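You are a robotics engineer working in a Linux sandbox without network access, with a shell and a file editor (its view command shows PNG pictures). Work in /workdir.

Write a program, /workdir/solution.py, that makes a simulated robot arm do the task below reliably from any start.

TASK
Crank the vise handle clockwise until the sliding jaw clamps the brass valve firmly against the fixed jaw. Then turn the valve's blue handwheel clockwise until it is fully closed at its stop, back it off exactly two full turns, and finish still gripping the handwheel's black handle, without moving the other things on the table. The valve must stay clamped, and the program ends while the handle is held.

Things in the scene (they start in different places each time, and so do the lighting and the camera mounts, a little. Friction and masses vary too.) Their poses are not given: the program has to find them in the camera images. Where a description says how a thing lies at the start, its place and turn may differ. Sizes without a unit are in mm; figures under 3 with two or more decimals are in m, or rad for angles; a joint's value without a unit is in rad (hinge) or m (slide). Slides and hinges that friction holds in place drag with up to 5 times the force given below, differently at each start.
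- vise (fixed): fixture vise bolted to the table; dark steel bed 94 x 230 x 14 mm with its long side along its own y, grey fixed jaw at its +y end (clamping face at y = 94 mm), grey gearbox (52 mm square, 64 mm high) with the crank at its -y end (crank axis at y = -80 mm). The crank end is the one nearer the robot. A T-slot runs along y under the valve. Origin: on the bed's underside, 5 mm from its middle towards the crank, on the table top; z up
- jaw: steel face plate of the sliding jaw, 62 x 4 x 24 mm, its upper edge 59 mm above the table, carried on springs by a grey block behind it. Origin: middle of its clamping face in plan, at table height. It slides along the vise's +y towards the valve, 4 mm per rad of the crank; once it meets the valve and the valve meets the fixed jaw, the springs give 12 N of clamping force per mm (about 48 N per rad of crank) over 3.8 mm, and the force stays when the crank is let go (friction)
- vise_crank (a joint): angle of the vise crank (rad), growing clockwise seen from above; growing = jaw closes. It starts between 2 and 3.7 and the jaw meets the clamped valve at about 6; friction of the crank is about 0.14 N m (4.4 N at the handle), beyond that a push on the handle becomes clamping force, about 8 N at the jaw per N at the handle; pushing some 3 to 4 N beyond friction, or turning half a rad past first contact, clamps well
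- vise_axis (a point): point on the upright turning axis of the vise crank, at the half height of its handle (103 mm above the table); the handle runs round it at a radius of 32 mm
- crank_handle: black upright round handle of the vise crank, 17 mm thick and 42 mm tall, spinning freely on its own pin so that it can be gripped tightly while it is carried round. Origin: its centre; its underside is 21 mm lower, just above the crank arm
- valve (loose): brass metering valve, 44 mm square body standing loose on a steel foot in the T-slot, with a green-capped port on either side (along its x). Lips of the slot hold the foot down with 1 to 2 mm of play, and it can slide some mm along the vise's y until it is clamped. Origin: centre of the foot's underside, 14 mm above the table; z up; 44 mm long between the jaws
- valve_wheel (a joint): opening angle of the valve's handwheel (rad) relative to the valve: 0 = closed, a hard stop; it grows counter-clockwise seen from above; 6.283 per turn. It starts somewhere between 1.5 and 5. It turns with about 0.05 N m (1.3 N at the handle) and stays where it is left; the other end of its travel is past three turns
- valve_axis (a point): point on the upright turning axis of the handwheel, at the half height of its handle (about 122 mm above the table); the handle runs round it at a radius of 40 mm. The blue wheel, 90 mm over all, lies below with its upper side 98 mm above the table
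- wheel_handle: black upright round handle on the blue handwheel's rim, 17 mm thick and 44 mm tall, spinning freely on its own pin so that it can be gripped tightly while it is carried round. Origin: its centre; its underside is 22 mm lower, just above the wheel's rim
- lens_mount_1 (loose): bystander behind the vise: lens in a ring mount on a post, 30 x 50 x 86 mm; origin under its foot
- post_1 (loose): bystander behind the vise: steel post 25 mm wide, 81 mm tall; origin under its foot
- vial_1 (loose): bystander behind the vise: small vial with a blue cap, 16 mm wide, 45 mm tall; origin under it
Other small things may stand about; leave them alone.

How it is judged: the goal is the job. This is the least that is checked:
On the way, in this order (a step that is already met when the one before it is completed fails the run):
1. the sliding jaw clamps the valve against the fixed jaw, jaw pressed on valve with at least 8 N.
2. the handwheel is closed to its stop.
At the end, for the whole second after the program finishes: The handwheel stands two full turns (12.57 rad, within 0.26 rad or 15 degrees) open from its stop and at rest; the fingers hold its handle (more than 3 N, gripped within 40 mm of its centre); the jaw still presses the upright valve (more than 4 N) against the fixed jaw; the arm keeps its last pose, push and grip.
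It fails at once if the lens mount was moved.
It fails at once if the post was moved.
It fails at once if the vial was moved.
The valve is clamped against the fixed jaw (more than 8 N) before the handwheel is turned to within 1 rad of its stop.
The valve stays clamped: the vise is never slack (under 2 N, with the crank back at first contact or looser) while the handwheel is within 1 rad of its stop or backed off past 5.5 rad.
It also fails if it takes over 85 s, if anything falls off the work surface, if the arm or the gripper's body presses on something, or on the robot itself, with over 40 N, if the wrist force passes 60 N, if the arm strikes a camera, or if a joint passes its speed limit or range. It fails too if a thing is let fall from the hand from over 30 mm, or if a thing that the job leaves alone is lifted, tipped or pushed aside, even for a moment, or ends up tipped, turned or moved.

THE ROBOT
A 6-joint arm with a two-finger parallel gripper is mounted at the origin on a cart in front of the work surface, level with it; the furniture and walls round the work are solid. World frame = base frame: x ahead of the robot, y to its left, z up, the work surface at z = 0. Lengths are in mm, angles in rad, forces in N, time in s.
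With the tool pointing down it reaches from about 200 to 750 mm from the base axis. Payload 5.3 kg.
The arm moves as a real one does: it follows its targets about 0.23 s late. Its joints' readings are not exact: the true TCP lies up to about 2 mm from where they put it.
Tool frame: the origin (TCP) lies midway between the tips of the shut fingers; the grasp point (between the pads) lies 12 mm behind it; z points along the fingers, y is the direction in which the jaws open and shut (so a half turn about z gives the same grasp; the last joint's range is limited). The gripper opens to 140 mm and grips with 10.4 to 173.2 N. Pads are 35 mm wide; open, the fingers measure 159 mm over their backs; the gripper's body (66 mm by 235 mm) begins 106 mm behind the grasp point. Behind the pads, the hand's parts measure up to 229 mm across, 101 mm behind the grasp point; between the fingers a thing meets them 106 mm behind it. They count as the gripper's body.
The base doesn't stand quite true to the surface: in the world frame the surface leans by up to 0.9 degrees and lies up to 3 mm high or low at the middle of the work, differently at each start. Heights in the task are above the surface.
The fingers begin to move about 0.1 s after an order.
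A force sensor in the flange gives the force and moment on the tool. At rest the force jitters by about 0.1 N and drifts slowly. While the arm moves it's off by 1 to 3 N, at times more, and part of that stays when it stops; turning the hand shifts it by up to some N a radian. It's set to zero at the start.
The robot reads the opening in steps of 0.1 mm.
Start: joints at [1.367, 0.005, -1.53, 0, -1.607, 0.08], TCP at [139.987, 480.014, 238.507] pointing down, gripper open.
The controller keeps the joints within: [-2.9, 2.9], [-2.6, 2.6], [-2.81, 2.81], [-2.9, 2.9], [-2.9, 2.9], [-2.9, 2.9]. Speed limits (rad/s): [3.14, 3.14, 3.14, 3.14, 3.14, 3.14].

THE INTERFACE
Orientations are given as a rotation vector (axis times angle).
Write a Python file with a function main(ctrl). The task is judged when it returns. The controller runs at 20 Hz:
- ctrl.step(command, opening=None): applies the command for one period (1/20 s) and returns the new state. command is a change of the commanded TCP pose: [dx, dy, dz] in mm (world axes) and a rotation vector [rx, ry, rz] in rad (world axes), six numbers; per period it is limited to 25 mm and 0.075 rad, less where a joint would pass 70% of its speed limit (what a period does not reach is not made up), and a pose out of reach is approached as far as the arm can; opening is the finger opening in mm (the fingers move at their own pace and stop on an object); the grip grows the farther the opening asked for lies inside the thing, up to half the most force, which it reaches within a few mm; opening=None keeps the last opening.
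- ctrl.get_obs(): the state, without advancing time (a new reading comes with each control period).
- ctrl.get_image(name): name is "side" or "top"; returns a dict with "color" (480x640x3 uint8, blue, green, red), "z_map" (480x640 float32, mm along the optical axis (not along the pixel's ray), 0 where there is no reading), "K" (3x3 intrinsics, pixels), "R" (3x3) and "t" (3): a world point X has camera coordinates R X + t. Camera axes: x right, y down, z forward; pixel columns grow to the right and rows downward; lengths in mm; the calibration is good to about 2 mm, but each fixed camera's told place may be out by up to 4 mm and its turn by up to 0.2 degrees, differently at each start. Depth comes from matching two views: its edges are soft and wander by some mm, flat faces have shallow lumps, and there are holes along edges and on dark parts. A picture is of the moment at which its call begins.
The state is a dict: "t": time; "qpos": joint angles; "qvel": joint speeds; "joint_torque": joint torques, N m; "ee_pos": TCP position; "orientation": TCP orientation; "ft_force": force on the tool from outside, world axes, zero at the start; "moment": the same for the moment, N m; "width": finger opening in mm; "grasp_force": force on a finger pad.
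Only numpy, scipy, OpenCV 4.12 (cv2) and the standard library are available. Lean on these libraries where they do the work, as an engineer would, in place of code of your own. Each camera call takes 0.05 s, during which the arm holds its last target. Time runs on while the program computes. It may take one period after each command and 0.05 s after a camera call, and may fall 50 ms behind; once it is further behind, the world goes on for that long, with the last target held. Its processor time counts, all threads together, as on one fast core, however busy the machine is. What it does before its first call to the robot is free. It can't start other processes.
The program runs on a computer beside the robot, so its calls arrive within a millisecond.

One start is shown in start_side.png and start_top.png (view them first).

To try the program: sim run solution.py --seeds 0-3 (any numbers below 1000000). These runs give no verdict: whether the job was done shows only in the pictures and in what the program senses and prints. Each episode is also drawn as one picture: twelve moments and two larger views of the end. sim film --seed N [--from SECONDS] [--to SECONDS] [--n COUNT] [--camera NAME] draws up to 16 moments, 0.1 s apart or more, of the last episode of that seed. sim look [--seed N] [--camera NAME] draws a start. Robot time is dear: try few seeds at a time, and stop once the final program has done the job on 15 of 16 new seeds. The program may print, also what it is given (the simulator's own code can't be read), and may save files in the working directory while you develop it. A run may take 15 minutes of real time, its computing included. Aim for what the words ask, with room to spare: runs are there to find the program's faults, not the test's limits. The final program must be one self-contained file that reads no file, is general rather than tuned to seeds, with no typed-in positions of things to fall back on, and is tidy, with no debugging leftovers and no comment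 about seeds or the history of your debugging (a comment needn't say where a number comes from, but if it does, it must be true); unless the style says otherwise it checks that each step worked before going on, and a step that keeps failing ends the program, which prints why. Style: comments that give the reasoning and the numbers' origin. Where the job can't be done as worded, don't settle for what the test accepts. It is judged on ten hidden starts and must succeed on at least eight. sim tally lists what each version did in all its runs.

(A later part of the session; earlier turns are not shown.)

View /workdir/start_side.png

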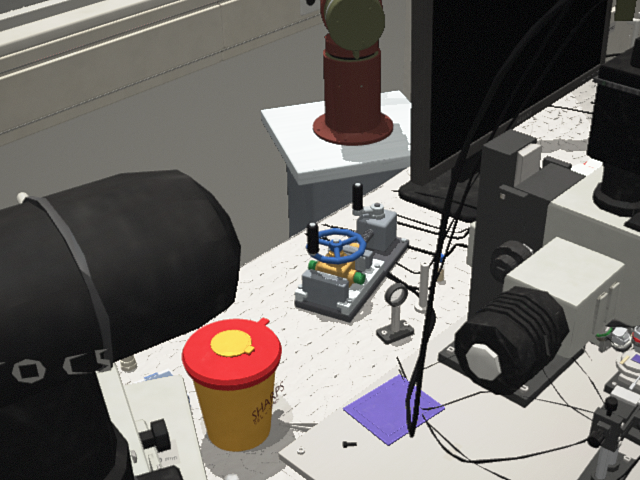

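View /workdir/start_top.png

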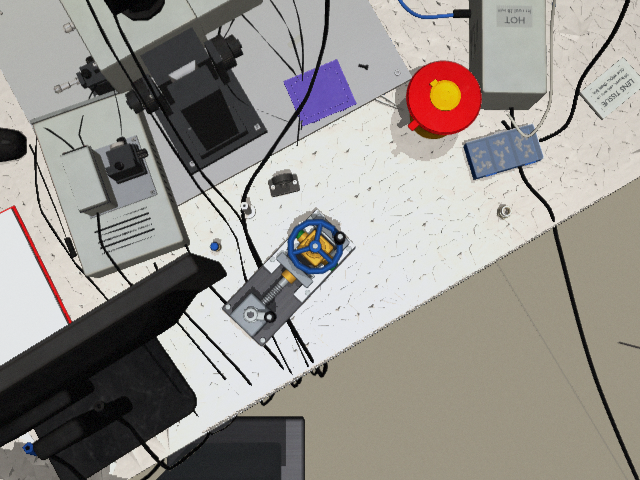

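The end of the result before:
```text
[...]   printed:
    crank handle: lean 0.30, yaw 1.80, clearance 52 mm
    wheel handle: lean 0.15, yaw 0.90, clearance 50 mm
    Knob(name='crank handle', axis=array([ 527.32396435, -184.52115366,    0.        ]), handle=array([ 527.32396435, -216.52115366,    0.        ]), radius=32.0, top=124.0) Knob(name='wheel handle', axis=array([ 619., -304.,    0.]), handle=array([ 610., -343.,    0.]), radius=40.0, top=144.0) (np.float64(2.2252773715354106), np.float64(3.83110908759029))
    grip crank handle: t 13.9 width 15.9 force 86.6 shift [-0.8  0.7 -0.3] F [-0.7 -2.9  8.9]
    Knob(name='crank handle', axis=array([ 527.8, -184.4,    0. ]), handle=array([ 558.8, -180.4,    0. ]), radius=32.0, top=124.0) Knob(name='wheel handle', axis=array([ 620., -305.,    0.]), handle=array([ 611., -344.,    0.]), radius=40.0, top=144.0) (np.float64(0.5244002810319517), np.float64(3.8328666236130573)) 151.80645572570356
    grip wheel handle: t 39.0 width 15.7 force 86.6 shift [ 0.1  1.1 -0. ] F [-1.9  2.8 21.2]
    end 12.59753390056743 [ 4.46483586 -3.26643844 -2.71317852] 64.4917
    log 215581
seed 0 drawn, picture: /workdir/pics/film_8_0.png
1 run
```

```bash
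cd /workdir; cat > plot.py <<'E'
import pickle,sys,numpy as np,cv2
def panel(x,ys,names,lo,hi,step,W=900,H=330,xs=None):
    I=np.full((H,W,3),255,'u1');x0,x1=x.min(),x.max();fx=lambda v:(v-x0)/(x1-x0)*(W-1);fy=lambda v:(hi-v)/(hi-lo)*H
    for v in np.arange(lo,hi,step): cv2.line(I,(0,int(fy(v))),(W,int(fy(v))),(210,)*3);cv2.putText(I,f'{v:g}',(0,int(fy(v))),0,.4,(0,0,0))
    for v in np.arange(np.ceil(x0),x1,xs or 1): cv2.line(I,(int(fx(v)),0),(int(fx(v)),H),(210,)*3);cv2.putText(I,f'{v:g}',(int(fx(v)),H-4),0,.4,(0,0,0))
    for k,(y,n) in enumerate(zip(ys,names)):
        c=[(0,0,220),(0,150,0),(220,0,0),(0,0,0),(200,0,200)][k];cv2.polylines(I,[np.c_[fx(x),fy(y)].astype('i4')],False,c);cv2.putText(I,n,(60+90*k,14),0,.5,c)
    return I
if __name__=='__main__':
  log,ims,T,*_=pickle.load(open(f'log_{sys.argv[1]}.pkl','rb'));T=np.array(T);rows=[]
  for ph in range(3):
    A=T[T[:,0]==ph];b=np.arctan2(*(np.array([[o['ee_pos'][:2] for o in log if o['t']==t][0] for t in A[:,1]])-A[:,7:9]).T[::-1])
    rad=A[:,4]*np.cos(b)+A[:,5]*np.sin(b)
    rows.append(np.hstack([panel(A[:,2],[A[:,3],rad,A[:,6]],['load','rad','z'],-20,30,5),panel(A[:,2],list((A[:,7:10]-A[0,7:10]).T)+[A[:,10]*10],['cx','cy','cz','lag*10'],-4,4,1)]))
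  t=np.array([o['t'] for o in log]);F=np.array([o['ft_force'] for o in log])
  rows.append(panel(t,list(F.T)+[np.array([o['width'] for o in log])/2],['fx','fy','fz','w/2'],-30,35,5,1800,xs=2))
  cv2.imwrite('a.png',np.vstack(rows))
E
python3 plot.py 215581
```

View /workdir/a.png

View /workdir/pics/film_8_0.png

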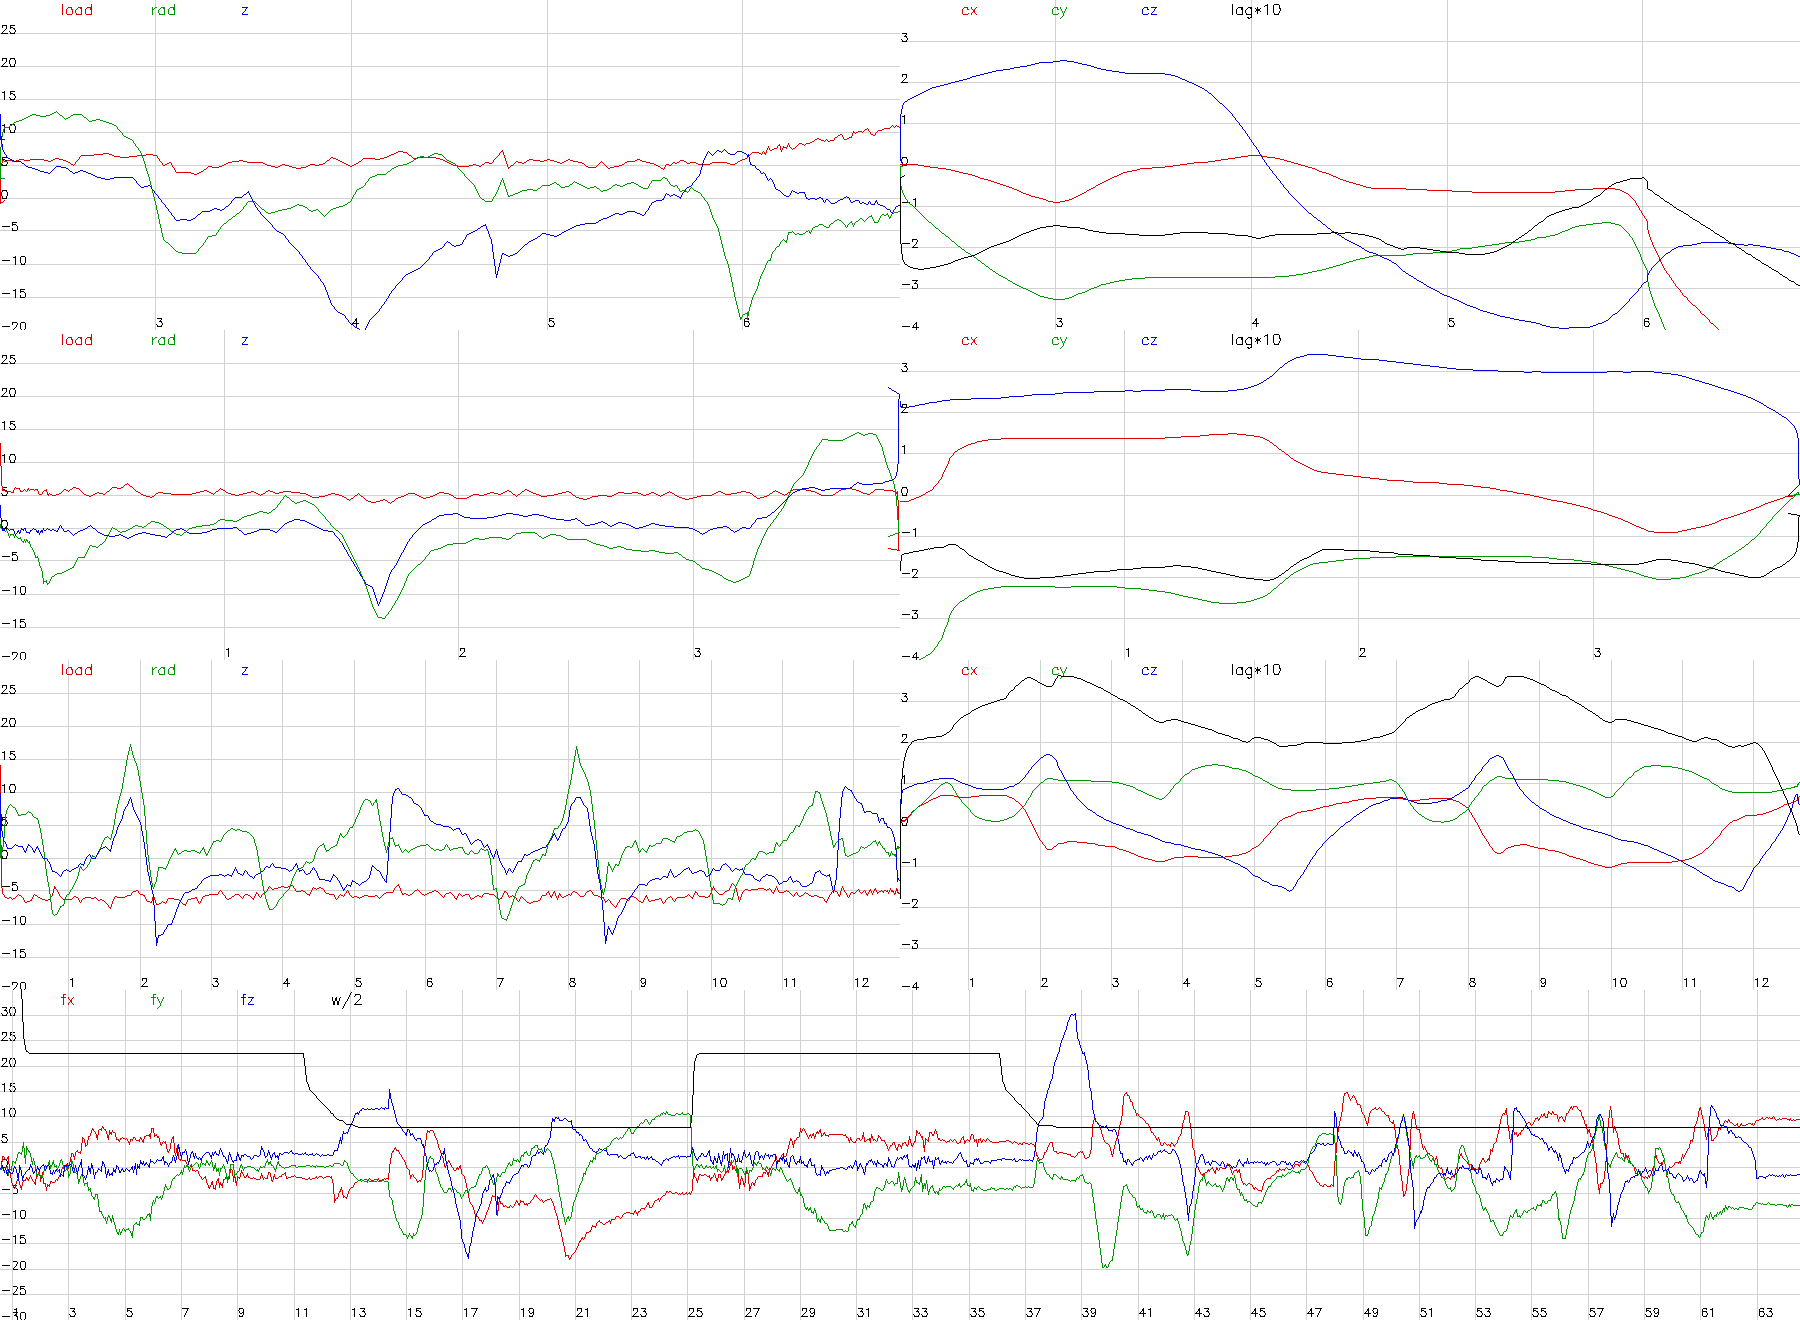

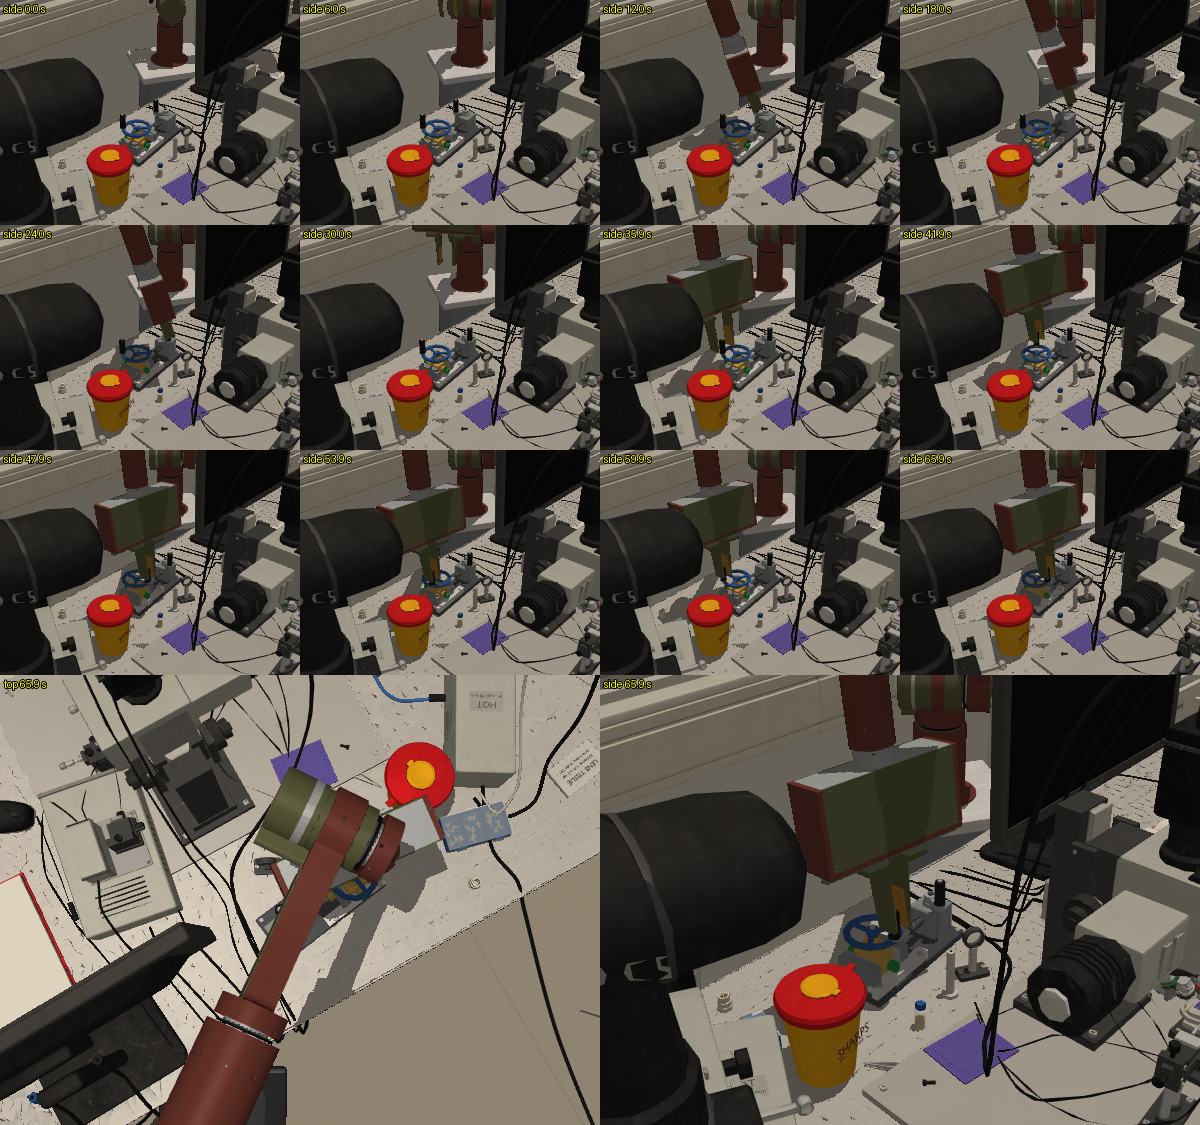

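```bash
cd /workdir; cat > d.py <<'E'
from plot import *
log,ims,T,*_=pickle.load(open(f'log_{sys.argv[1]}.pkl','rb'));T=np.array(T)
t=np.array([o['t'] for o in log]);F=np.array([o['ft_force'] for o in log]);P=np.array([o['ee_pos'] for o in log]);C=np.cumsum([o['cmd'][:3] for o in log],0)+[139.87,479.78,238.05]
QV=np.array([o['qvel'] for o in log]);G=np.array([o['grasp_force'] for o in log]);W=np.array([o['width'] for o in log])
rows=[]
Cd=np.stack([np.interp(t-.2,t,c) for c in C.T],1)
for a,b in ((11,25.5),(35,50),(46,56)):
    m=(t>a)&(t<b)
    rows.append(np.hstack([panel(t[m],list((F[m]-F[m][0]).T)+[G[m]/4],'xyzg',-25,30,5,600,400),panel(t[m],list((Cd-P)[m].T),'xyz',-6,6,1,600,400),panel(t[m],list(QV[m][:,:5].T),'12345',-.1,.1,.05,600,400)]))
cv2.imwrite('a.png',np.vstack(rows))
A=T[T[:,0]==1];print(A[-8:,1:4].round(3));print(T[T[:,0]==2][:14,1:4].round(3))
for o in log:
    if 36.9<o['t']<38.2: print(round(o['t'],2),o['opening'],o['width'],round(o['grasp_force'],1),o['ft_force'].round(1),o['ee_pos'].round(2))
E
python3 d.py 215581
```

View /workdir/a.png

```text
[[4.7042e+01 5.0000e-02 7.1270e+00]
 [4.7092e+01 4.9000e-02 8.3710e+00]
 [4.7142e+01 4.9000e-02 9.0680e+00]
 [4.7192e+01 4.7000e-02 9.8460e+00]
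 [4.7242e+01 4.6000e-02 1.0658e+01]
 [4.7292e+01 4.6000e-02 1.1180e+01]
 [4.7342e+01 4.5000e-02 1.2008e+01]
 [4.7392e+01 4.3000e-02 1.2732e+01]]
[[ 4.7442e+01  4.1000e-02  1.3354e+01]
 [ 4.7492e+01  4.0000e-02  1.3630e+01]
 [ 4.7542e+01  3.9000e-02  1.4069e+01]
 [ 4.7592e+01  4.0000e-02  1.3921e+01]
 [ 4.7642e+01  3.9000e-02  1.3759e+01]
 [ 4.7692e+01  3.9000e-02  1.3812e+01]
 [ 4.7742e+01  3.9000e-02  1.3934e+01]
 [ 4.7792e+01  4.0000e-02  1.3962e+01]
 [ 4.7842e+01  4.0000e-02  1.4014e+01]
 [ 4.7892e+01  3.9000e-02  1.3595e+01]
 [ 4.7942e+01  4.0000e-02  1.3956e+01]
 [ 4.7992e+01  4.2000e-02  1.0919e+01]
 [ 4.8042e+01  4.8000e-02  5.2610e+00]
 [ 4.8092e+01  5.9000e-02 -1.2640e+00]]
36.94 21.599999999999973 23.182000000000002 0.0 [ 4.9 -3.8  1.5] [ 612.83 -342.83  120.62]
36.99 20.99999999999997 22.512 0.0 [ 4.7 -3.8  1.4] [ 612.82 -342.84  120.63]
37.04 20.39999999999997 21.976000000000003 0.0 [ 4.7 -4.   1.4] [ 612.81 -342.84  120.64]
37.09 19.79999999999997 21.306 0.0 [ 4.7 -3.7  1.5] [ 612.83 -342.82  120.61]
37.14 19.199999999999967 20.77 0.0 [ 4.6 -3.9  1.7] [ 612.84 -342.82  120.62]
37.19 18.599999999999966 20.1 0.0 [ 4.8 -3.9  1.5] [ 612.81 -342.83  120.61]
37.24 17.999999999999964 19.564 0.0 [ 4.5 -3.8  1.3] [ 612.84 -342.83  120.61]
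37.29 17.399999999999963 18.894000000000002 0.1 [ 4.5 -3.7  1.6] [ 612.82 -342.83  120.61]
37.34 16.79999999999996 18.358 1.3 [ 4.1 -1.5  3.8] [ 612.7  -342.74  120.51]
37.39 16.19999999999996 17.822000000000003 2.8 [2.4 0.5 6.4] [ 612.61 -342.62  120.38]
37.44 16.19999999999996 17.152 3.3 [2.4 1.7 7.6] [ 612.76 -342.26  120.37]
37.49 16.19999999999996 16.616 11.4 [1.3 0.9 9.1] [ 612.83 -342.11  120.38]
37.54 16.19999999999996 16.616 15.2 [1.7 1.  9.3] [ 612.86 -342.11  120.38]
37.59 16.19999999999996 16.616 15.7 [1.8 1.  9.6] [ 612.86 -342.1   120.35]
37.64 16.19999999999996 16.616 15.8 [ 2.   0.8 10.1] [ 612.85 -342.09  120.36]
37.69 16.19999999999996 16.616 15.8 [ 2.9 -0.3 12.7] [ 612.78 -342.09  120.27]
37.74 16.19999999999996 16.616 15.8 [ 3.2 -0.9 14. ] [ 612.76 -342.1   120.26]
37.79 16.19999999999996 16.616 15.8 [ 3.9 -1.3 15. ] [ 612.72 -342.09  120.21]
37.84 16.19999999999996 16.616 15.8 [ 4.5 -1.6 15.9] [ 612.73 -342.05  120.21]
37.89 15.59999999999996 16.616 15.8 [ 5.  -2.  16.8] [ 612.73 -342.05  120.22]
37.94 14.999999999999961 16.616 15.8 [ 5.  -2.3 17.6] [ 612.72 -342.08  120.21]
37.99 14.399999999999961 16.348000000000003 29.0 [ 3.4 -1.4 19.3] [ 612.8  -342.08  120.15]
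38.04 14.399999999999961 16.080000000000002 45.6 [ 3.1 -1.4 20.7] [ 612.75 -342.11  120.11]
38.09 14.399999999999961 15.946000000000002 64.1 [ 3.2 -1.6 21.3] [ 612.76 -342.09  120.12]
38.14 14.399999999999961 15.946000000000002 65.2 [ 2.8 -1.8 22.1] [ 612.75 -342.13  120.1 ]
38.19 14.399999999999961 15.946000000000002 65.3 [ 3.1 -2.1 23.1] [ 612.73 -342.14  120.07]
```

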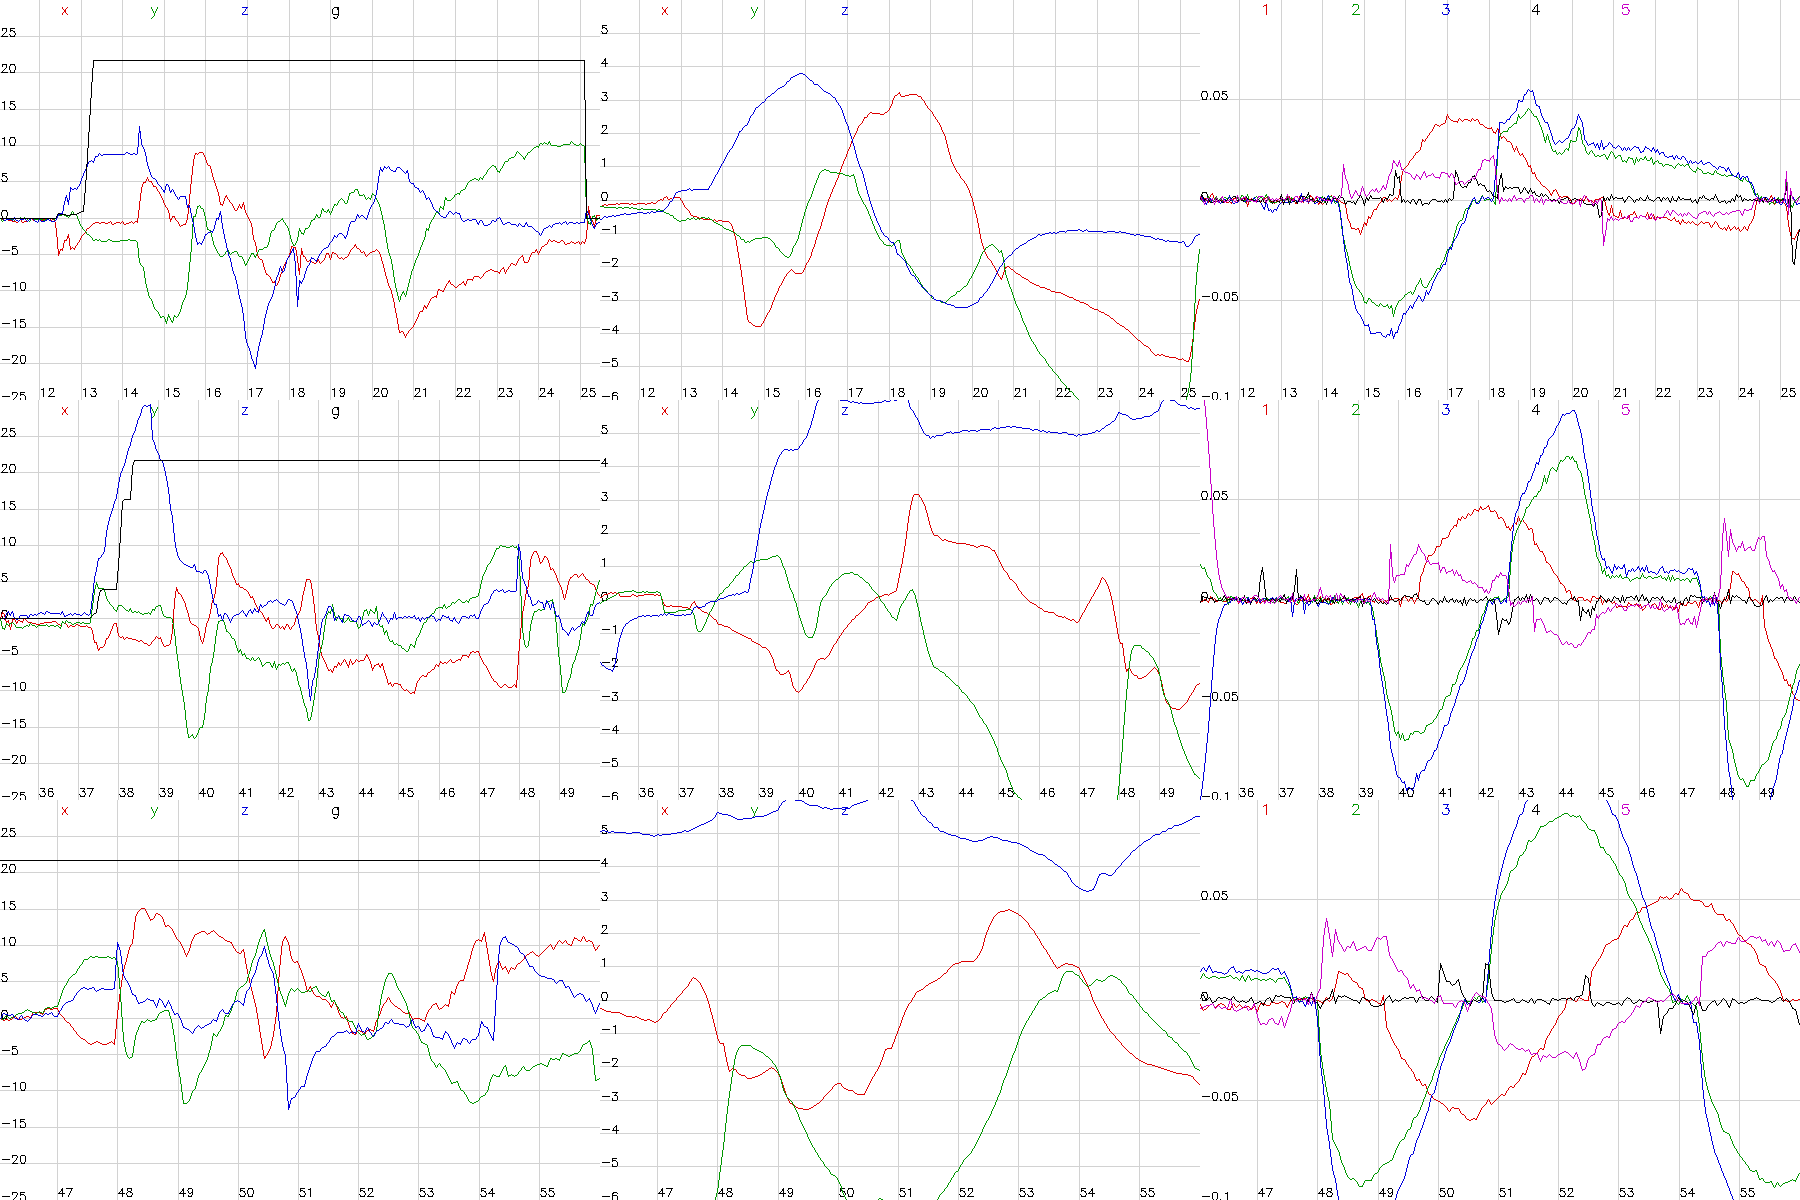

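```bash
cd /workdir; cat > solution.py <<'E'
"""Clamp the valve in the vise, close its handwheel and open it two turns.

The top camera finds the two axes and their handles. Both handles spin on their
pins, so the hand grips one and carries it round without turning itself. While
it does, it gives way to side forces, and the force along the circle tells when
the jaw clamps and when the wheel meets its stop.

Units: mm, rad, N, s. Bearings grow counter-clockwise seen from above.
"""
from dataclasses import dataclass

import cv2
import numpy as np
from scipy.spatial.transform import Rotation

DT = 0.05                   # control period
TURN = 2 * np.pi
UP = np.array([0.0, 0.0, 1.0])
CW, CCW = -1, 1
TRIES = 3

# From the task description.
CRANK_RADIUS, CRANK_TOP = 32.0, 124.0   # top: handle's centre 103 + half of 42
WHEEL_RADIUS, WHEEL_TOP = 40.0, 144.0   # top: handle's centre 122 + half of 44
HANDLE_WIDTH = 17.0
AXES_APART = 152.0          # when clamped: 80 to the origin + 94 to the fixed jaw - 44 / 2
CRANK_CONTACT = 6.0         # crank angle at which the jaw meets the valve
GRASP_BACK = 12.0           # grasp point behind the TCP

# Rough heights of the other features looked for. The camera is nearly overhead,
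# so 5 mm of error in them moves a feature by under 1 mm.
RIM_Z, HUB_Z, COLLAR_Z = 95.0, 84.0, 45.0

# Grasp point below a handle's top. The pads' corners, even when leant, then
# stay 10 mm above the handle's foot and pass over the hubs.
GRIP_DEPTH = 12.0
OPEN = 45.0                 # 14 mm to spare each side; camera and arm err by up to 8 together
HOVER = 45.0                # above the grasp: the tips clear the handle's top by 14 mm or more

# Speed at which the held hand gives way, mm/s per N, in x, y, z. The arm measured
# about 2 N/mm sideways and 6 N/mm upright; gain x stiffness x its 0.23 s of lag
# must stay well under 1, or it would oscillate.
GIVE = np.array([0.6, 0.6, 0.35])
FORCE_LIMIT = 48.0          # short of the 60 N allowed, above the worst crank (22 N + clamping)


class Failure(Exception):
    """A step did not work; the message says why."""


def unit(angle):
    return np.array([np.cos(angle), np.sin(angle), 0.0])


def bearing(vector):
    return np.arctan2(vector[1], vector[0])


def wrap(angle):
    return (angle + np.pi) % TURN - np.pi


# ---------------------------------------------------------------- seeing

class TopView:
    """Some frames of the top camera, averaged against the noise."""

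    def __init__(self, ctrl, count=4):
        frames = [ctrl.get_image("top") for _ in range(count)]
        self.K, self.R, self.t = (np.asarray(frames[0][key], float) for key in "KRt")
        self.color = sum(f["color"].astype(np.float32) for f in frames) / count
        readings = sum((f["z_map"] > 0).astype(np.float32) for f in frames)
        self.depth = sum(f["z_map"] for f in frames) / np.maximum(readings, 1)

    def plan(self, centre, half, z):
        """The picture laid on the level plane at height z: 1 mm a pixel, indexed [y, x]."""
        corner = np.array([centre[0] - half, centre[1] - half, z])
        to_pixels = self.K @ np.column_stack([self.R[:, :2], self.R @ corner + self.t])
        return cv2.warpPerspective(self.color, to_pixels, (2 * half + 1, 2 * half + 1),
                                   flags=cv2.INTER_LINEAR | cv2.WARP_INVERSE_MAP)

    def cloud(self):
        """World points of every fourth pixel (some 6 mm apart), without lone outliers."""
        depth = cv2.medianBlur(self.depth.astype(np.float32), 3)[::4, ::4]
        rows, cols = np.nonzero(depth)
        rays = np.column_stack([4 * cols, 4 * rows, np.ones_like(rows)]) @ np.linalg.inv(self.K).T
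        return (rays * depth[rows, cols, None] - self.t) @ self.R


def radii(half):
    """Distance of each pixel of a square picture from its middle."""
    return np.hypot(*np.ogrid[-half:half + 1, -half:half + 1])


def ring(inner, outer):
    distance = radii(int(outer))
    return ((distance >= inner) & (distance <= outer)).astype(np.uint8)


def ring_mean(picture, inner, outer):
    kernel = ring(inner, outer)
    return cv2.filter2D(picture, -1, kernel / kernel.sum())


def blue_minus_red(color):
    """Positive on blue, negative on brass; a ratio, so that it holds in any brightness."""
    blue, _, red = cv2.split(color)
    return (blue - red) / (blue + red + 20)


def log_grey(color):
    """On a log scale a contrast hardly depends on the lighting."""
    return np.log(color.mean(axis=2) + 10)


def best_spot(score, centre, near, far, least, name):
    """Where the score peaks between near and far from the plan's centre.

    The callers set `least` at about half of what the true feature scores.
    """
    half = len(score) // 2
    distance = radii(half)
    score = np.where((distance >= near) & (distance <= far), score, -np.inf)
    row, col = np.unravel_index(score.argmax(), score.shape)
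    if score[row, col] < least:
        raise Failure(f"cannot see the {name} (score {score[row, col]:.2f}, needs {least})")
    return np.array([centre[0] + col - half, centre[1] + row - half, 0.0])


def find_wheel_axis(view):
    """A blue rim, 90 mm over all, with no blue round it, anywhere in the arm's reach."""
    base = np.zeros(3)
    blue = np.clip((blue_minus_red(view.plan(base, 800, RIM_Z)) - 0.15) / 0.2, 0, 1)
    score = ring_mean(blue, 36, 44) - ring_mean(blue, 47, 52)
    return best_spot(score, base, 200, 780, 0.45, "handwheel")


def find_crank_axis(view, wheel_axis):
    """The crank's hub: a bright ring about a dark socket."""
    # The screw's brass collar shows just outside the wheel's rim and points the way.
    brass = np.clip((-blue_minus_red(view.plan(wheel_axis, 100, COLLAR_Z)) - 0.25) / 0.2, 0, 1)
    collar = best_spot(ring_mean(brass, 0, 11), wheel_axis, 50, 85, 0.25, "screw's collar")
    guess = wheel_axis + AXES_APART * unit(bearing(collar - wheel_axis))
    grey = cv2.GaussianBlur(log_grey(view.plan(guess, 40, HUB_Z)), (0, 0), 1)
    # The ring's darkest point counts too, or any dark edge would pass for the socket.
    bright = (cv2.erode(grey, ring(6.4, 7.6)) + ring_mean(grey, 6, 8)) / 2
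    return best_spot(bright - ring_mean(grey, 0, 3), guess, 0, 22, 0.25, "crank's hub")


def find_handle(view, axis, radius, top, name):
    """From above a handle is a black ring about the bright end of its pin."""
    grey = log_grey(view.plan(axis, 65, top))
    score = (ring_mean(grey, 0, 3) + ring_mean(grey, 10, 13)) / 2 - ring_mean(grey, 5.5, 8)
    return best_spot(score, axis, radius - 4, radius + 4, 0.6, f"{name}'s handle")


@dataclass
class Rotor:
    """The crank or the handwheel as the camera saw it; points are in plan (z = 0)."""
    name: str
    axis: np.ndarray
    handle: np.ndarray
    radius: float
    top: float
    growth: int             # the sense in which the joint's angle grows
    zero: float             # the handle's bearing at joint angle 0

    @property
    def bearing(self):
        return bearing(self.handle - self.axis)

    @property
    def angle(self):
        """The joint's angle as the task counts it; both start within their first turn."""
        return self.growth * (self.bearing - self.zero) % TURN

    def tcp_over(self, spot, rotation):
        """The TCP that grips the handle if it stands at this spot."""
        return spot + (self.top - GRIP_DEPTH) * UP + rotation.apply([0, 0, GRASP_BACK])


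def look(ctrl):
    """Returns the view and the two rotors by name. A dubious picture is taken again."""
    for attempt in range(1, TRIES + 1):
        view = TopView(ctrl)
        try:
            wheel_axis = find_wheel_axis(view)
            crank_axis = find_crank_axis(view, wheel_axis)
            # At angle 0 both handles point along the vise's -x: measured by feeling
            # for the jaw's contact and the wheel's stop.
            zero = bearing(wheel_axis - crank_axis) + np.pi / 2
            return view, {
                name: Rotor(name, axis, find_handle(view, axis, radius, top, name),
                            radius, top, growth, zero)
                for name, axis, radius, top, growth in (
                    ("crank", crank_axis, CRANK_RADIUS, CRANK_TOP, CW),
                    ("wheel", wheel_axis, WHEEL_RADIUS, WHEEL_TOP, CCW))}
        except Failure:
            if attempt == TRIES:
                raise


# ---------------------------------------------------------------- keeping clear

def hand_rotation(heading, lean=0.0):
    """Tool down with its x along the heading, then leant back from the heading.

    It leans about the jaws' direction, so the pads stay upright like the handles.
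    """
    return Rotation.from_euler("ZYX", [heading, -lean, np.pi])


def standby_point(heading):
    """Where the hand has its working rotation, short of the vise and above it."""
    return 350 * unit(heading) + 210 * UP


def arm_balls(tcp, rotation):
    """Centres of balls, 50 mm in radius, that stand for the hand, wrist and forearm.

    Measured on the arm: the hand's body ends 250 mm behind the TCP; the wrist is
    429 mm behind it, its motor reaches 135 mm to the left and the forearm joins
    55 mm to the left. The forearm is taken as level; really it rises to the elbow.
    """
    _, jaws, ahead = rotation.as_matrix().T
    wrist = tcp - 429 * ahead
    outward = unit(bearing(wrist))
    left = np.cross(outward, ahead)
    left /= np.linalg.norm(left)
    return np.array(
        [tcp - back * ahead + side * jaws for back in (140, 225) for side in (-95, -32, 32, 95)]
        + [tcp - back * ahead for back in (290, 360)]
        + [wrist + side * left for side in (0, 55, 110)]
        + [wrist + 55 * left - back * outward for back in (70, 140, 210)])


def choose_rotation(cloud, rotor, standby):
    """The hand's rotation that keeps the arm clear on the way in and round the circle.

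    Tall things can stand so near the vise that an upright wrist would hit them.
    Each point seen from above counts as solid down to the table.
    """
    near = np.linalg.norm((cloud - rotor.axis)[:, :2], axis=1) < 400
    tall = cloud[near & (cloud[:, 2] > rotor.top)]
    tall = tall[np.argsort(-tall[:, 2])]
    # The highest point of each 10 mm cell is enough.
    tall = tall[np.unique(np.round(tall[:, :2] / 10), axis=0, return_index=True)[1]]
    options = []
    for lean in (0.0, 0.15, 0.3, 0.4, 0.5):
        for yaw in np.linspace(-1.8, 1.8, 13):      # well inside the last joint's 2.9
            rotation = hand_rotation(bearing(rotor.axis) + yaw, lean)
            path = np.linspace(standby, rotor.tcp_over(rotor.axis, rotation), 3)
            offset = np.vstack([arm_balls(tcp, rotation) for tcp in path])[:, None] - tall
            across = np.maximum(np.hypot(offset[..., 0], offset[..., 1]) - rotor.radius, 0)
            gap = np.hypot(across, np.maximum(offset[..., 2], 0)).min(initial=np.inf) - 50
            # 40 mm is room enough; beyond that the plainer pose is the better one.
            options.append((min(gap, 40) - 30 * lean - 3 * abs(yaw), gap, rotation))
    _, gap, rotation = max(options, key=lambda option: option[0])
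    if gap < 0:
        raise Failure(f"no room for the arm at the {rotor.name}")
    return rotation


# ---------------------------------------------------------------- moving

class Arm:
    """Keeps the commanded pose, the latest state and the force sensor's zero."""

    def __init__(self, ctrl):
        self.ctrl = ctrl
        self.obs = ctrl.get_obs()
        self.target = self.tcp
        self.rotation = Rotation.from_rotvec(self.obs["orientation"])
        self.zero = np.zeros(3)

    @property
    def tcp(self):
        return np.asarray(self.obs["ee_pos"], float)

    @property
    def force(self):
        return self.obs["ft_force"] - self.zero

    @property
    def holding(self):
        return self.obs["grasp_force"] > 10 and abs(self.obs["width"] - HANDLE_WIDTH) < 3

    def step(self, target, rotation=None, opening=None):
        rotation = self.rotation if rotation is None else rotation
        turn = (rotation * self.rotation.inv()).as_rotvec()
        self.obs = self.ctrl.step(np.r_[target - self.target, turn], opening)
        self.target, self.rotation = target, rotation

    def wait(self, seconds, opening=None):
        """Holds still; returns the mean force meanwhile."""
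        forces = []
        for _ in range(round(seconds / DT)):
            self.step(self.target, opening=opening)
            forces.append(self.force)
        return np.mean(forces, axis=0)

    def tare(self):
        self.zero = self.zero + self.wait(0.25)

    def move(self, target, rotation=None, speed=300.0, bump=12.0):
        """A smooth move in azimuth, reach and height, which goes round the base.

        The sensor's zero wanders as the hand turns, so a touch is told by a jump
        of `bump` away from the last half second's force.
        """
        first = self.rotation
        rotation = first if rotation is None else rotation
        start, end = (np.array([bearing(p), np.hypot(*p[:2]), p[2]]) for p in (self.target, target))
        swing = (end[0] - start[0]) * UP
        twist = (Rotation.from_rotvec(-swing) * rotation * first.inv()).as_rotvec()
        length = np.linalg.norm((end - start) * [max(start[1], end[1]), 1, 1])
        # Peak rates are 1.5 times these means, still within the 500 mm/s and 1.5 rad/s allowed.
        seconds = max(length / speed, (np.linalg.norm(swing) + np.linalg.norm(twist)) / 0.9, 0.4)
        usual = self.force
        for s in np.linspace(0, 1, int(seconds / DT) + 2)[1:]:
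            s = s * s * (3 - 2 * s)
            azimuth, reach, z = start + s * (end - start)
            self.step(reach * unit(azimuth) + z * UP,
                      Rotation.from_rotvec(s * swing) * Rotation.from_rotvec(s * twist) * first)
            if np.linalg.norm(self.force - usual) > bump:
                self.step(self.tcp)
                raise Failure(f"touched something near {self.tcp.round()}")
            usual = usual + 0.1 * (self.force - usual)

    def settle(self):
        """Waits out the arm's lag, and checks that it has arrived."""
        self.wait(0.35)
        for _ in range(30):
            if np.linalg.norm(self.tcp - self.target) < 3:
                return
            self.wait(DT)
        raise Failure(f"the arm stopped at {self.tcp.round()}, short of {self.target.round()}")


def swing_to(arm, heading):
    """From the start to the vise's side, folded in over the robot's own cart.

    The hand starts beside the bench's tall equipment. It first turns away from
    the work by about its own half length (0.25 rad at this reach), so that it
    can be drawn in; folded to 230 mm it sweeps less than 290 mm from the base.
    """
    azimuth = bearing(arm.target) + 0.25 * np.sign(bearing(arm.target) - heading)
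    arm.move(np.hypot(*arm.target[:2]) * unit(azimuth) + arm.target[2] * UP, hand_rotation(azimuth))
    arm.wait(DT, OPEN)
    arm.move(230 * unit(azimuth) + 320 * UP)
    arm.move(230 * unit(heading) + 320 * UP, hand_rotation(heading))


def grip(arm, rotor):
    """Comes down over the handle and closes on it."""
    tcp = rotor.tcp_over(rotor.handle, arm.rotation)
    arm.move(tcp + HOVER * UP, speed=200)
    arm.settle()
    arm.move(tcp, speed=45, bump=6)
    arm.settle()
    arm.tare()              # the hand turns no more, so this zero lasts
    # Close at 20 mm/s while giving way, so that the first pad to touch centres the
    # hand. Asking for 6 mm less than the handle gives the full grip of about 86 N.
    for opening in np.r_[np.arange(HANDLE_WIDTH + 14, HANDLE_WIDTH - 7, -1), [HANDLE_WIDTH - 6] * 6]:
        arm.step(arm.target + GIVE * arm.force * DT, opening=float(opening))
    if not arm.holding:
        raise Failure(f"missed the {rotor.name}'s handle (opening {arm.obs['width']:.1f} mm)")


def withdraw(arm, heading):
    """Lets go and backs out of the camera's view of the vise."""
    arm.wait(0.4, OPEN)
    arm.move(arm.target + (HOVER + 15) * UP, speed=100)
    arm.move(standby_point(heading))
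    arm.move(280 * unit(heading) + 230 * UP, hand_rotation(heading))


def take_hold(arm, rotor, rotation, heading):
    """Grips the rotor's handle, looking afresh after a miss; returns the rotor as last seen."""
    for attempt in range(1, TRIES + 1):
        arm.move(standby_point(heading), rotation)
        try:
            grip(arm, rotor)
            return rotor
        except Failure as failure:
            if attempt == TRIES:
                raise
            print(f"trying again: {failure}")
            withdraw(arm, heading)
            rotor = look(arm.ctrl)[1][rotor.name]


class Circle:
    """Carries a gripped handle round its axis.

    Under load the arm lags its target by many mm, so two circles are kept: the
    commanded one, which gives way to side forces, and the one the TCP really
    runs on, which is fitted to its path and is the only one used for measuring.
    """

    def __init__(self, arm, rotor):
        self.arm, self.rotor = arm, rotor
        self.rate = 0.0
        self.asked = self.bearing = rotor.bearing
        spoke = rotor.radius * unit(rotor.bearing)
        self.asked_centre, self.centre = arm.target - spoke, arm.tcp - spoke
        # Normal equations for the centre; the first guess weighs as one point of the path.
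        self.normal, self.moment = np.eye(3), self.centre.copy()

    @property
    def angle(self):
        """The joint's angle, counted on from what the camera saw."""
        return self.rotor.angle + self.rotor.growth * (self.bearing - self.rotor.bearing)

    @property
    def load(self):
        """The force that resists clockwise turning."""
        return self.arm.force @ unit(self.bearing + np.pi / 2)

    def step(self, rate):
        """One period of turning towards this rate, reached at no more than 2 rad/s^2."""
        arm, radius = self.arm, self.rotor.radius
        side_force = arm.force - self.load * unit(self.bearing + np.pi / 2)
        self.asked_centre = self.asked_centre + GIVE * side_force * DT
        self.rate += np.clip(rate - self.rate, -2 * DT, 2 * DT)
        self.asked += self.rate * DT
        arm.step(self.asked_centre + radius * unit(self.asked))

        # Each point of the path puts the centre one radius inward of it.
        outward = unit(bearing(arm.tcp - self.centre))
        self.normal += np.outer(outward, outward)
        self.moment += outward * (outward @ arm.tcp - radius)
        self.centre = np.linalg.solve(self.normal, self.moment)
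        self.bearing += wrap(bearing(arm.tcp - self.centre) - self.bearing)

        if np.linalg.norm(arm.force) > FORCE_LIMIT:
            arm.step(arm.tcp)
            raise Failure(f"the {self.rotor.name} is jammed at {self.angle:.2f} rad")
        if not arm.holding:
            raise Failure(f"lost the {self.rotor.name}'s handle")

    def unload(self, seconds):
        """Takes the push off the handle, so that neither it nor the arm springs on."""
        self.rate = 0.0
        for _ in range(round(seconds / DT)):
            self.step(1.2 * self.load / self.rotor.radius)     # 1.2 mm/s per N


# ---------------------------------------------------------------- the job

def clamp_valve(arm, crank):
    """Cranks until the jaw's springs are felt and well pressed.

    0.65 rad past contact is 31 N on the valve and some 4 N more at the handle;
    the springs bottom out at 0.95 rad. Friction differs from start to start, so
    it is measured on the way.
    """
    circle = Circle(arm, crank)
    free_loads, loads = [], []
    for _ in range(round(20 / DT)):
        past_contact = circle.angle - CRANK_CONTACT
        circle.step(CW * (0.65 if past_contact < 0.2 else 0.35))
        loads.append(circle.load)
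        if past_contact < -0.2:
            free_loads.append(circle.load)
            continue
        if not free_loads:
            raise Failure("the crank does not start in its open range")
        friction = np.median(free_loads)
        rise = np.mean(loads[-5:]) - friction
        # A steep rise means that the springs have bottomed out early.
        if rise > 10 or (past_contact > 0.65 and rise > 2):
            circle.unload(0.9)
            print(f"clamped: crank at {circle.angle:.2f} rad, "
                  f"{rise:.1f} N over its friction of {friction:.1f} N")
            return
        if past_contact > 1.3:
            break
    raise Failure(f"felt no clamping with the crank at {circle.angle:.2f} rad")


def check_clamped(rotors):
    """The crank must have stayed past contact and the valve must be at the fixed jaw."""
    crank, wheel = rotors["crank"], rotors["wheel"]
    past_contact = wrap(crank.angle - CRANK_CONTACT)
    apart = np.linalg.norm(wheel.axis - crank.axis)
    if past_contact < 0.25 or abs(apart - AXES_APART) > 5:      # 0.25 rad is 12 N
        raise Failure(f"the valve is not clamped: crank {past_contact:.2f} rad past contact, "
                      f"axes {apart:.0f} mm apart")


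def close_wheel(circle):
    """Turns clockwise until the stop is felt.

    The camera tells where to slow down: at 0.15 rad/s the arm's lag adds only a
    few N. The stop is 6 N over friction, well above the sensor's 1 to 3 N of error.
    """
    loads = []
    for _ in range(round(20 / DT)):
        circle.step(CW * np.clip(1.2 * (circle.angle - 0.25), 0.15, 0.65))
        loads.append(circle.load)
        if circle.angle < 0.3 and np.mean(loads[-2:]) > np.median(loads) + 6:
            print(f"closed: stop felt at {circle.angle:.2f} rad, friction {np.median(loads):.1f} N")
            return
        if circle.angle < -0.5:
            break
    raise Failure(f"felt no stop with the wheel at {circle.angle:.2f} rad")


def back_off(circle):
    """Opens two turns from the stop at which the handle now stands, and holds on.

    After whole turns the TCP is back at the same spot, so errors of the camera,
    the arm and the fitted centre all cancel.
    """
    stop_tcp, goal = circle.arm.tcp, circle.bearing + 2 * TURN

    def remaining():
        return goal + wrap(bearing(stop_tcp - circle.centre) - goal) - circle.bearing

    circle.rate = 0.0
    for _ in range(round(30 / DT)):
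        if remaining() < 0.02:      # what the arm's lag still adds at 0.1 rad/s
            break
        circle.step(CCW * np.clip(1.5 * (remaining() - 0.1), 0.1, 0.8))
    circle.unload(0.5)
    circle.arm.wait(0.6)
    if abs(remaining()) > 0.15 or not circle.arm.holding:       # 0.26 rad is allowed
        raise Failure(f"the wheel ended {remaining():.2f} rad short of two turns, "
                      f"with {circle.arm.obs['grasp_force']:.0f} N of grip")
    print(f"done: wheel {2 * TURN - remaining():.2f} rad open, handle held")


def run(ctrl):
    # The obstacles are taken from this first view, which the arm is not in.
    view, rotors = look(ctrl)
    heading = bearing(rotors["wheel"].axis) - 0.15      # to the right, as the wrist juts left
    cloud = view.cloud()
    rotations = {name: choose_rotation(cloud, rotor, standby_point(heading))
                 for name, rotor in rotors.items()}

    arm = Arm(ctrl)
    swing_to(arm, heading)
    clamp_valve(arm, take_hold(arm, rotors["crank"], rotations["crank"], heading))
    withdraw(arm, heading)

    # Clamping slides the valve, so the wheel is found again.
    _, rotors = look(ctrl)
    check_clamped(rotors)
    circle = Circle(arm, take_hold(arm, rotors["wheel"], rotations["wheel"], heading))
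    close_wheel(circle)
    back_off(circle)


def main(ctrl):
    try:
        run(ctrl)
    except Failure as failure:
        print(f"stopped: {failure}")
E
cat >> wrap.txt <<'E'

TRACE=[]
_step=Circle.step
def _s(self,rate):
    _step(self,rate)
    ph=0 if self.rotor.name=='crank' else (2 if (TRACE and TRACE[-1][0]==2) or rate>0 else 1)
    TRACE.append((ph,self.arm.obs['t'],self.angle,self.load,*self.arm.force,*self.centre,self.asked-self.bearing))
Circle.step=_s
_bs=best_spot
SC={}
def best_spot(score,centre,near,far,least,name):
    p=_bs(score,centre,near,far,least,name);h=len(score)//2
    SC[name]=round(float(score[int(round(p[1]-centre[1]+h)),int(round(p[0]-centre[0]+h))]),2);return p
_look=look
def look(ctrl):
    v,r=_look(ctrl);c,w=r['crank'],r['wheel']
    print(' look',c.axis[:2].round(),w.axis[:2].round(),'angles',round(c.angle,2),round(w.angle,2),'apart',np.linalg.norm(c.axis-w.axis).round(1),list(SC.values()));return v,r
_grip=grip
def grip(arm,rotor):
    _grip(arm,rotor);print(' grip t',round(arm.obs['t'],1),'shift',(arm.tcp-rotor.tcp_over(rotor.handle,arm.rotation)).round(1),'F',arm.force.round(1),'lean',np.arccos(-arm.rotation.as_matrix()[2,2]).round(2),'q',arm.obs['qpos'].round(2))
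E
cat solution.py wrap.txt > dev.py; sim run dev.py --seeds 1-3
```

```text
seed 1: ran (58.08 s, 0.53 s of it while the program computed)
  peaks (forces smoothed over 0.04 s; joint_speed as a share of its limit): {'wrist_N': 18.6, 'joint_speed': 0.49}
  printed:
    /workdir/dev.py:594: RuntimeWarning: invalid value encountered in arccos
      _grip(arm,rotor);print(' grip t',round(arm.obs['t'],1),'shift',(arm.tcp-rotor.tcp_over(rotor.handle,arm.rotation)).round(1),'F',arm.force.round(1),'lean',np.arccos(-arm.rotation.as_matrix()[2,2]).round(2),'q',arm.obs['qpos'].round(2))
     look [ 465. -247.] [ 588. -329.] angles 2.81 4.94 apart 148.4 [0.87, 0.67, 0.57, 1.42, 1.28]
     grip t 10.4 shift [ 1.1 -0.5  0. ] F [-5.4 -2.2 15.5] lean 0.15 q [-0.59  0.09 -1.71  0.15 -1.3  -1.34]
    clamped: crank at 6.70 rad, 2.9 N over its friction of 5.3 N
     look [ 465. -247.] [ 591. -331.] angles 0.42 4.94 apart 152.0 [0.87, 0.67, 0.56, 1.36, 1.28]
     grip t 27.5 shift [0.9 0.  0.4] F [ 3.2 -1.8 11.6] lean nan q [-0.45  0.59 -1.05 -0.   -1.5   0.67]
    closed: stop felt at -0.01 rad, friction 3.8 N
    done: wheel 12.56 rad open, handle held
    log 222927
seed 2: ran (58.84 s, 0.44 s of it while the program computed)
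  peaks (forces smoothed over 0.04 s; joint_speed as a share of its limit): {'wrist_N': 21.15, 'joint_speed': 0.52}
  printed:
     look [ 464. -174.] [ 558. -290.] angles 2.86 4.6 apart 149.0 [0.87, 0.65, 0.62, 1.17, 1.22]
     grip t 10.6 shift [-0.1  0.4  0.3] F [-2.5 -1.2  6.4] lean 0.3 q [-0.6   0.06 -1.76  0.3  -1.38 -1.8 ]
    clamped: crank at 6.71 rad, 3.3 N over its friction of 5.4 N
     look [ 464. -174.] [ 560. -292.] angles 0.42 4.6 apart 152.3 [0.87, 0.67, 0.6, 1.34, 1.24]
     grip t 28.9 shift [-0.3  0.9 -0.1] F [-2.9  1.4 20.5] lean 0.15 q [-0.54  0.4  -1.3   0.15 -1.39 -1.28]
    closed: stop felt at -0.00 rad, friction 2.8 N
    done: wheel 12.57 rad open, handle held
    log 209102
seed 3: ran (53.23 s, 0.53 s of it while the program computed)
  peaks (forces smoothed over 0.04 s; joint_speed as a share of its limit): {'wrist_N': 23.59, 'joint_speed': 0.48}
  printed:
     look [ 462. -244.] [ 574. -341.] angles 3.63 2.51 apart 147.9 [0.87, 0.65, 0.67, 1.27, 1.25]
     grip t 10.4 shift [-0.3  0.6  0.1] F [-2.5  1.7  6.5] lean 0.15 q [-0.57  0.01 -1.8   0.15 -1.29 -1.33]
    clamped: crank at 6.81 rad, 2.2 N over its friction of 5.7 N
     look [ 463. -243.] [ 577. -343.] angles 0.52 2.54 apart 151.2 [0.88, 0.65, 0.66, 1.25, 1.23]
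     grip t 26.1 shift [1.  0.8 0.3] F [-0.2  1.   7.9] lean 0.0 q [-0.52  0.39 -1.33 -0.   -1.43  0.32]
    closed: stop felt at -0.02 rad, friction 3.9 N
    done: wheel 12.56 rad open, handle held
    log 217380
seed 1 drawn, picture: /workdir/pics/film_11_1.png
seed 2 drawn, picture: /workdir/pics/film_11_2.png
seed 3 drawn, picture: /workdir/pics/film_11_3.png
3 run
```

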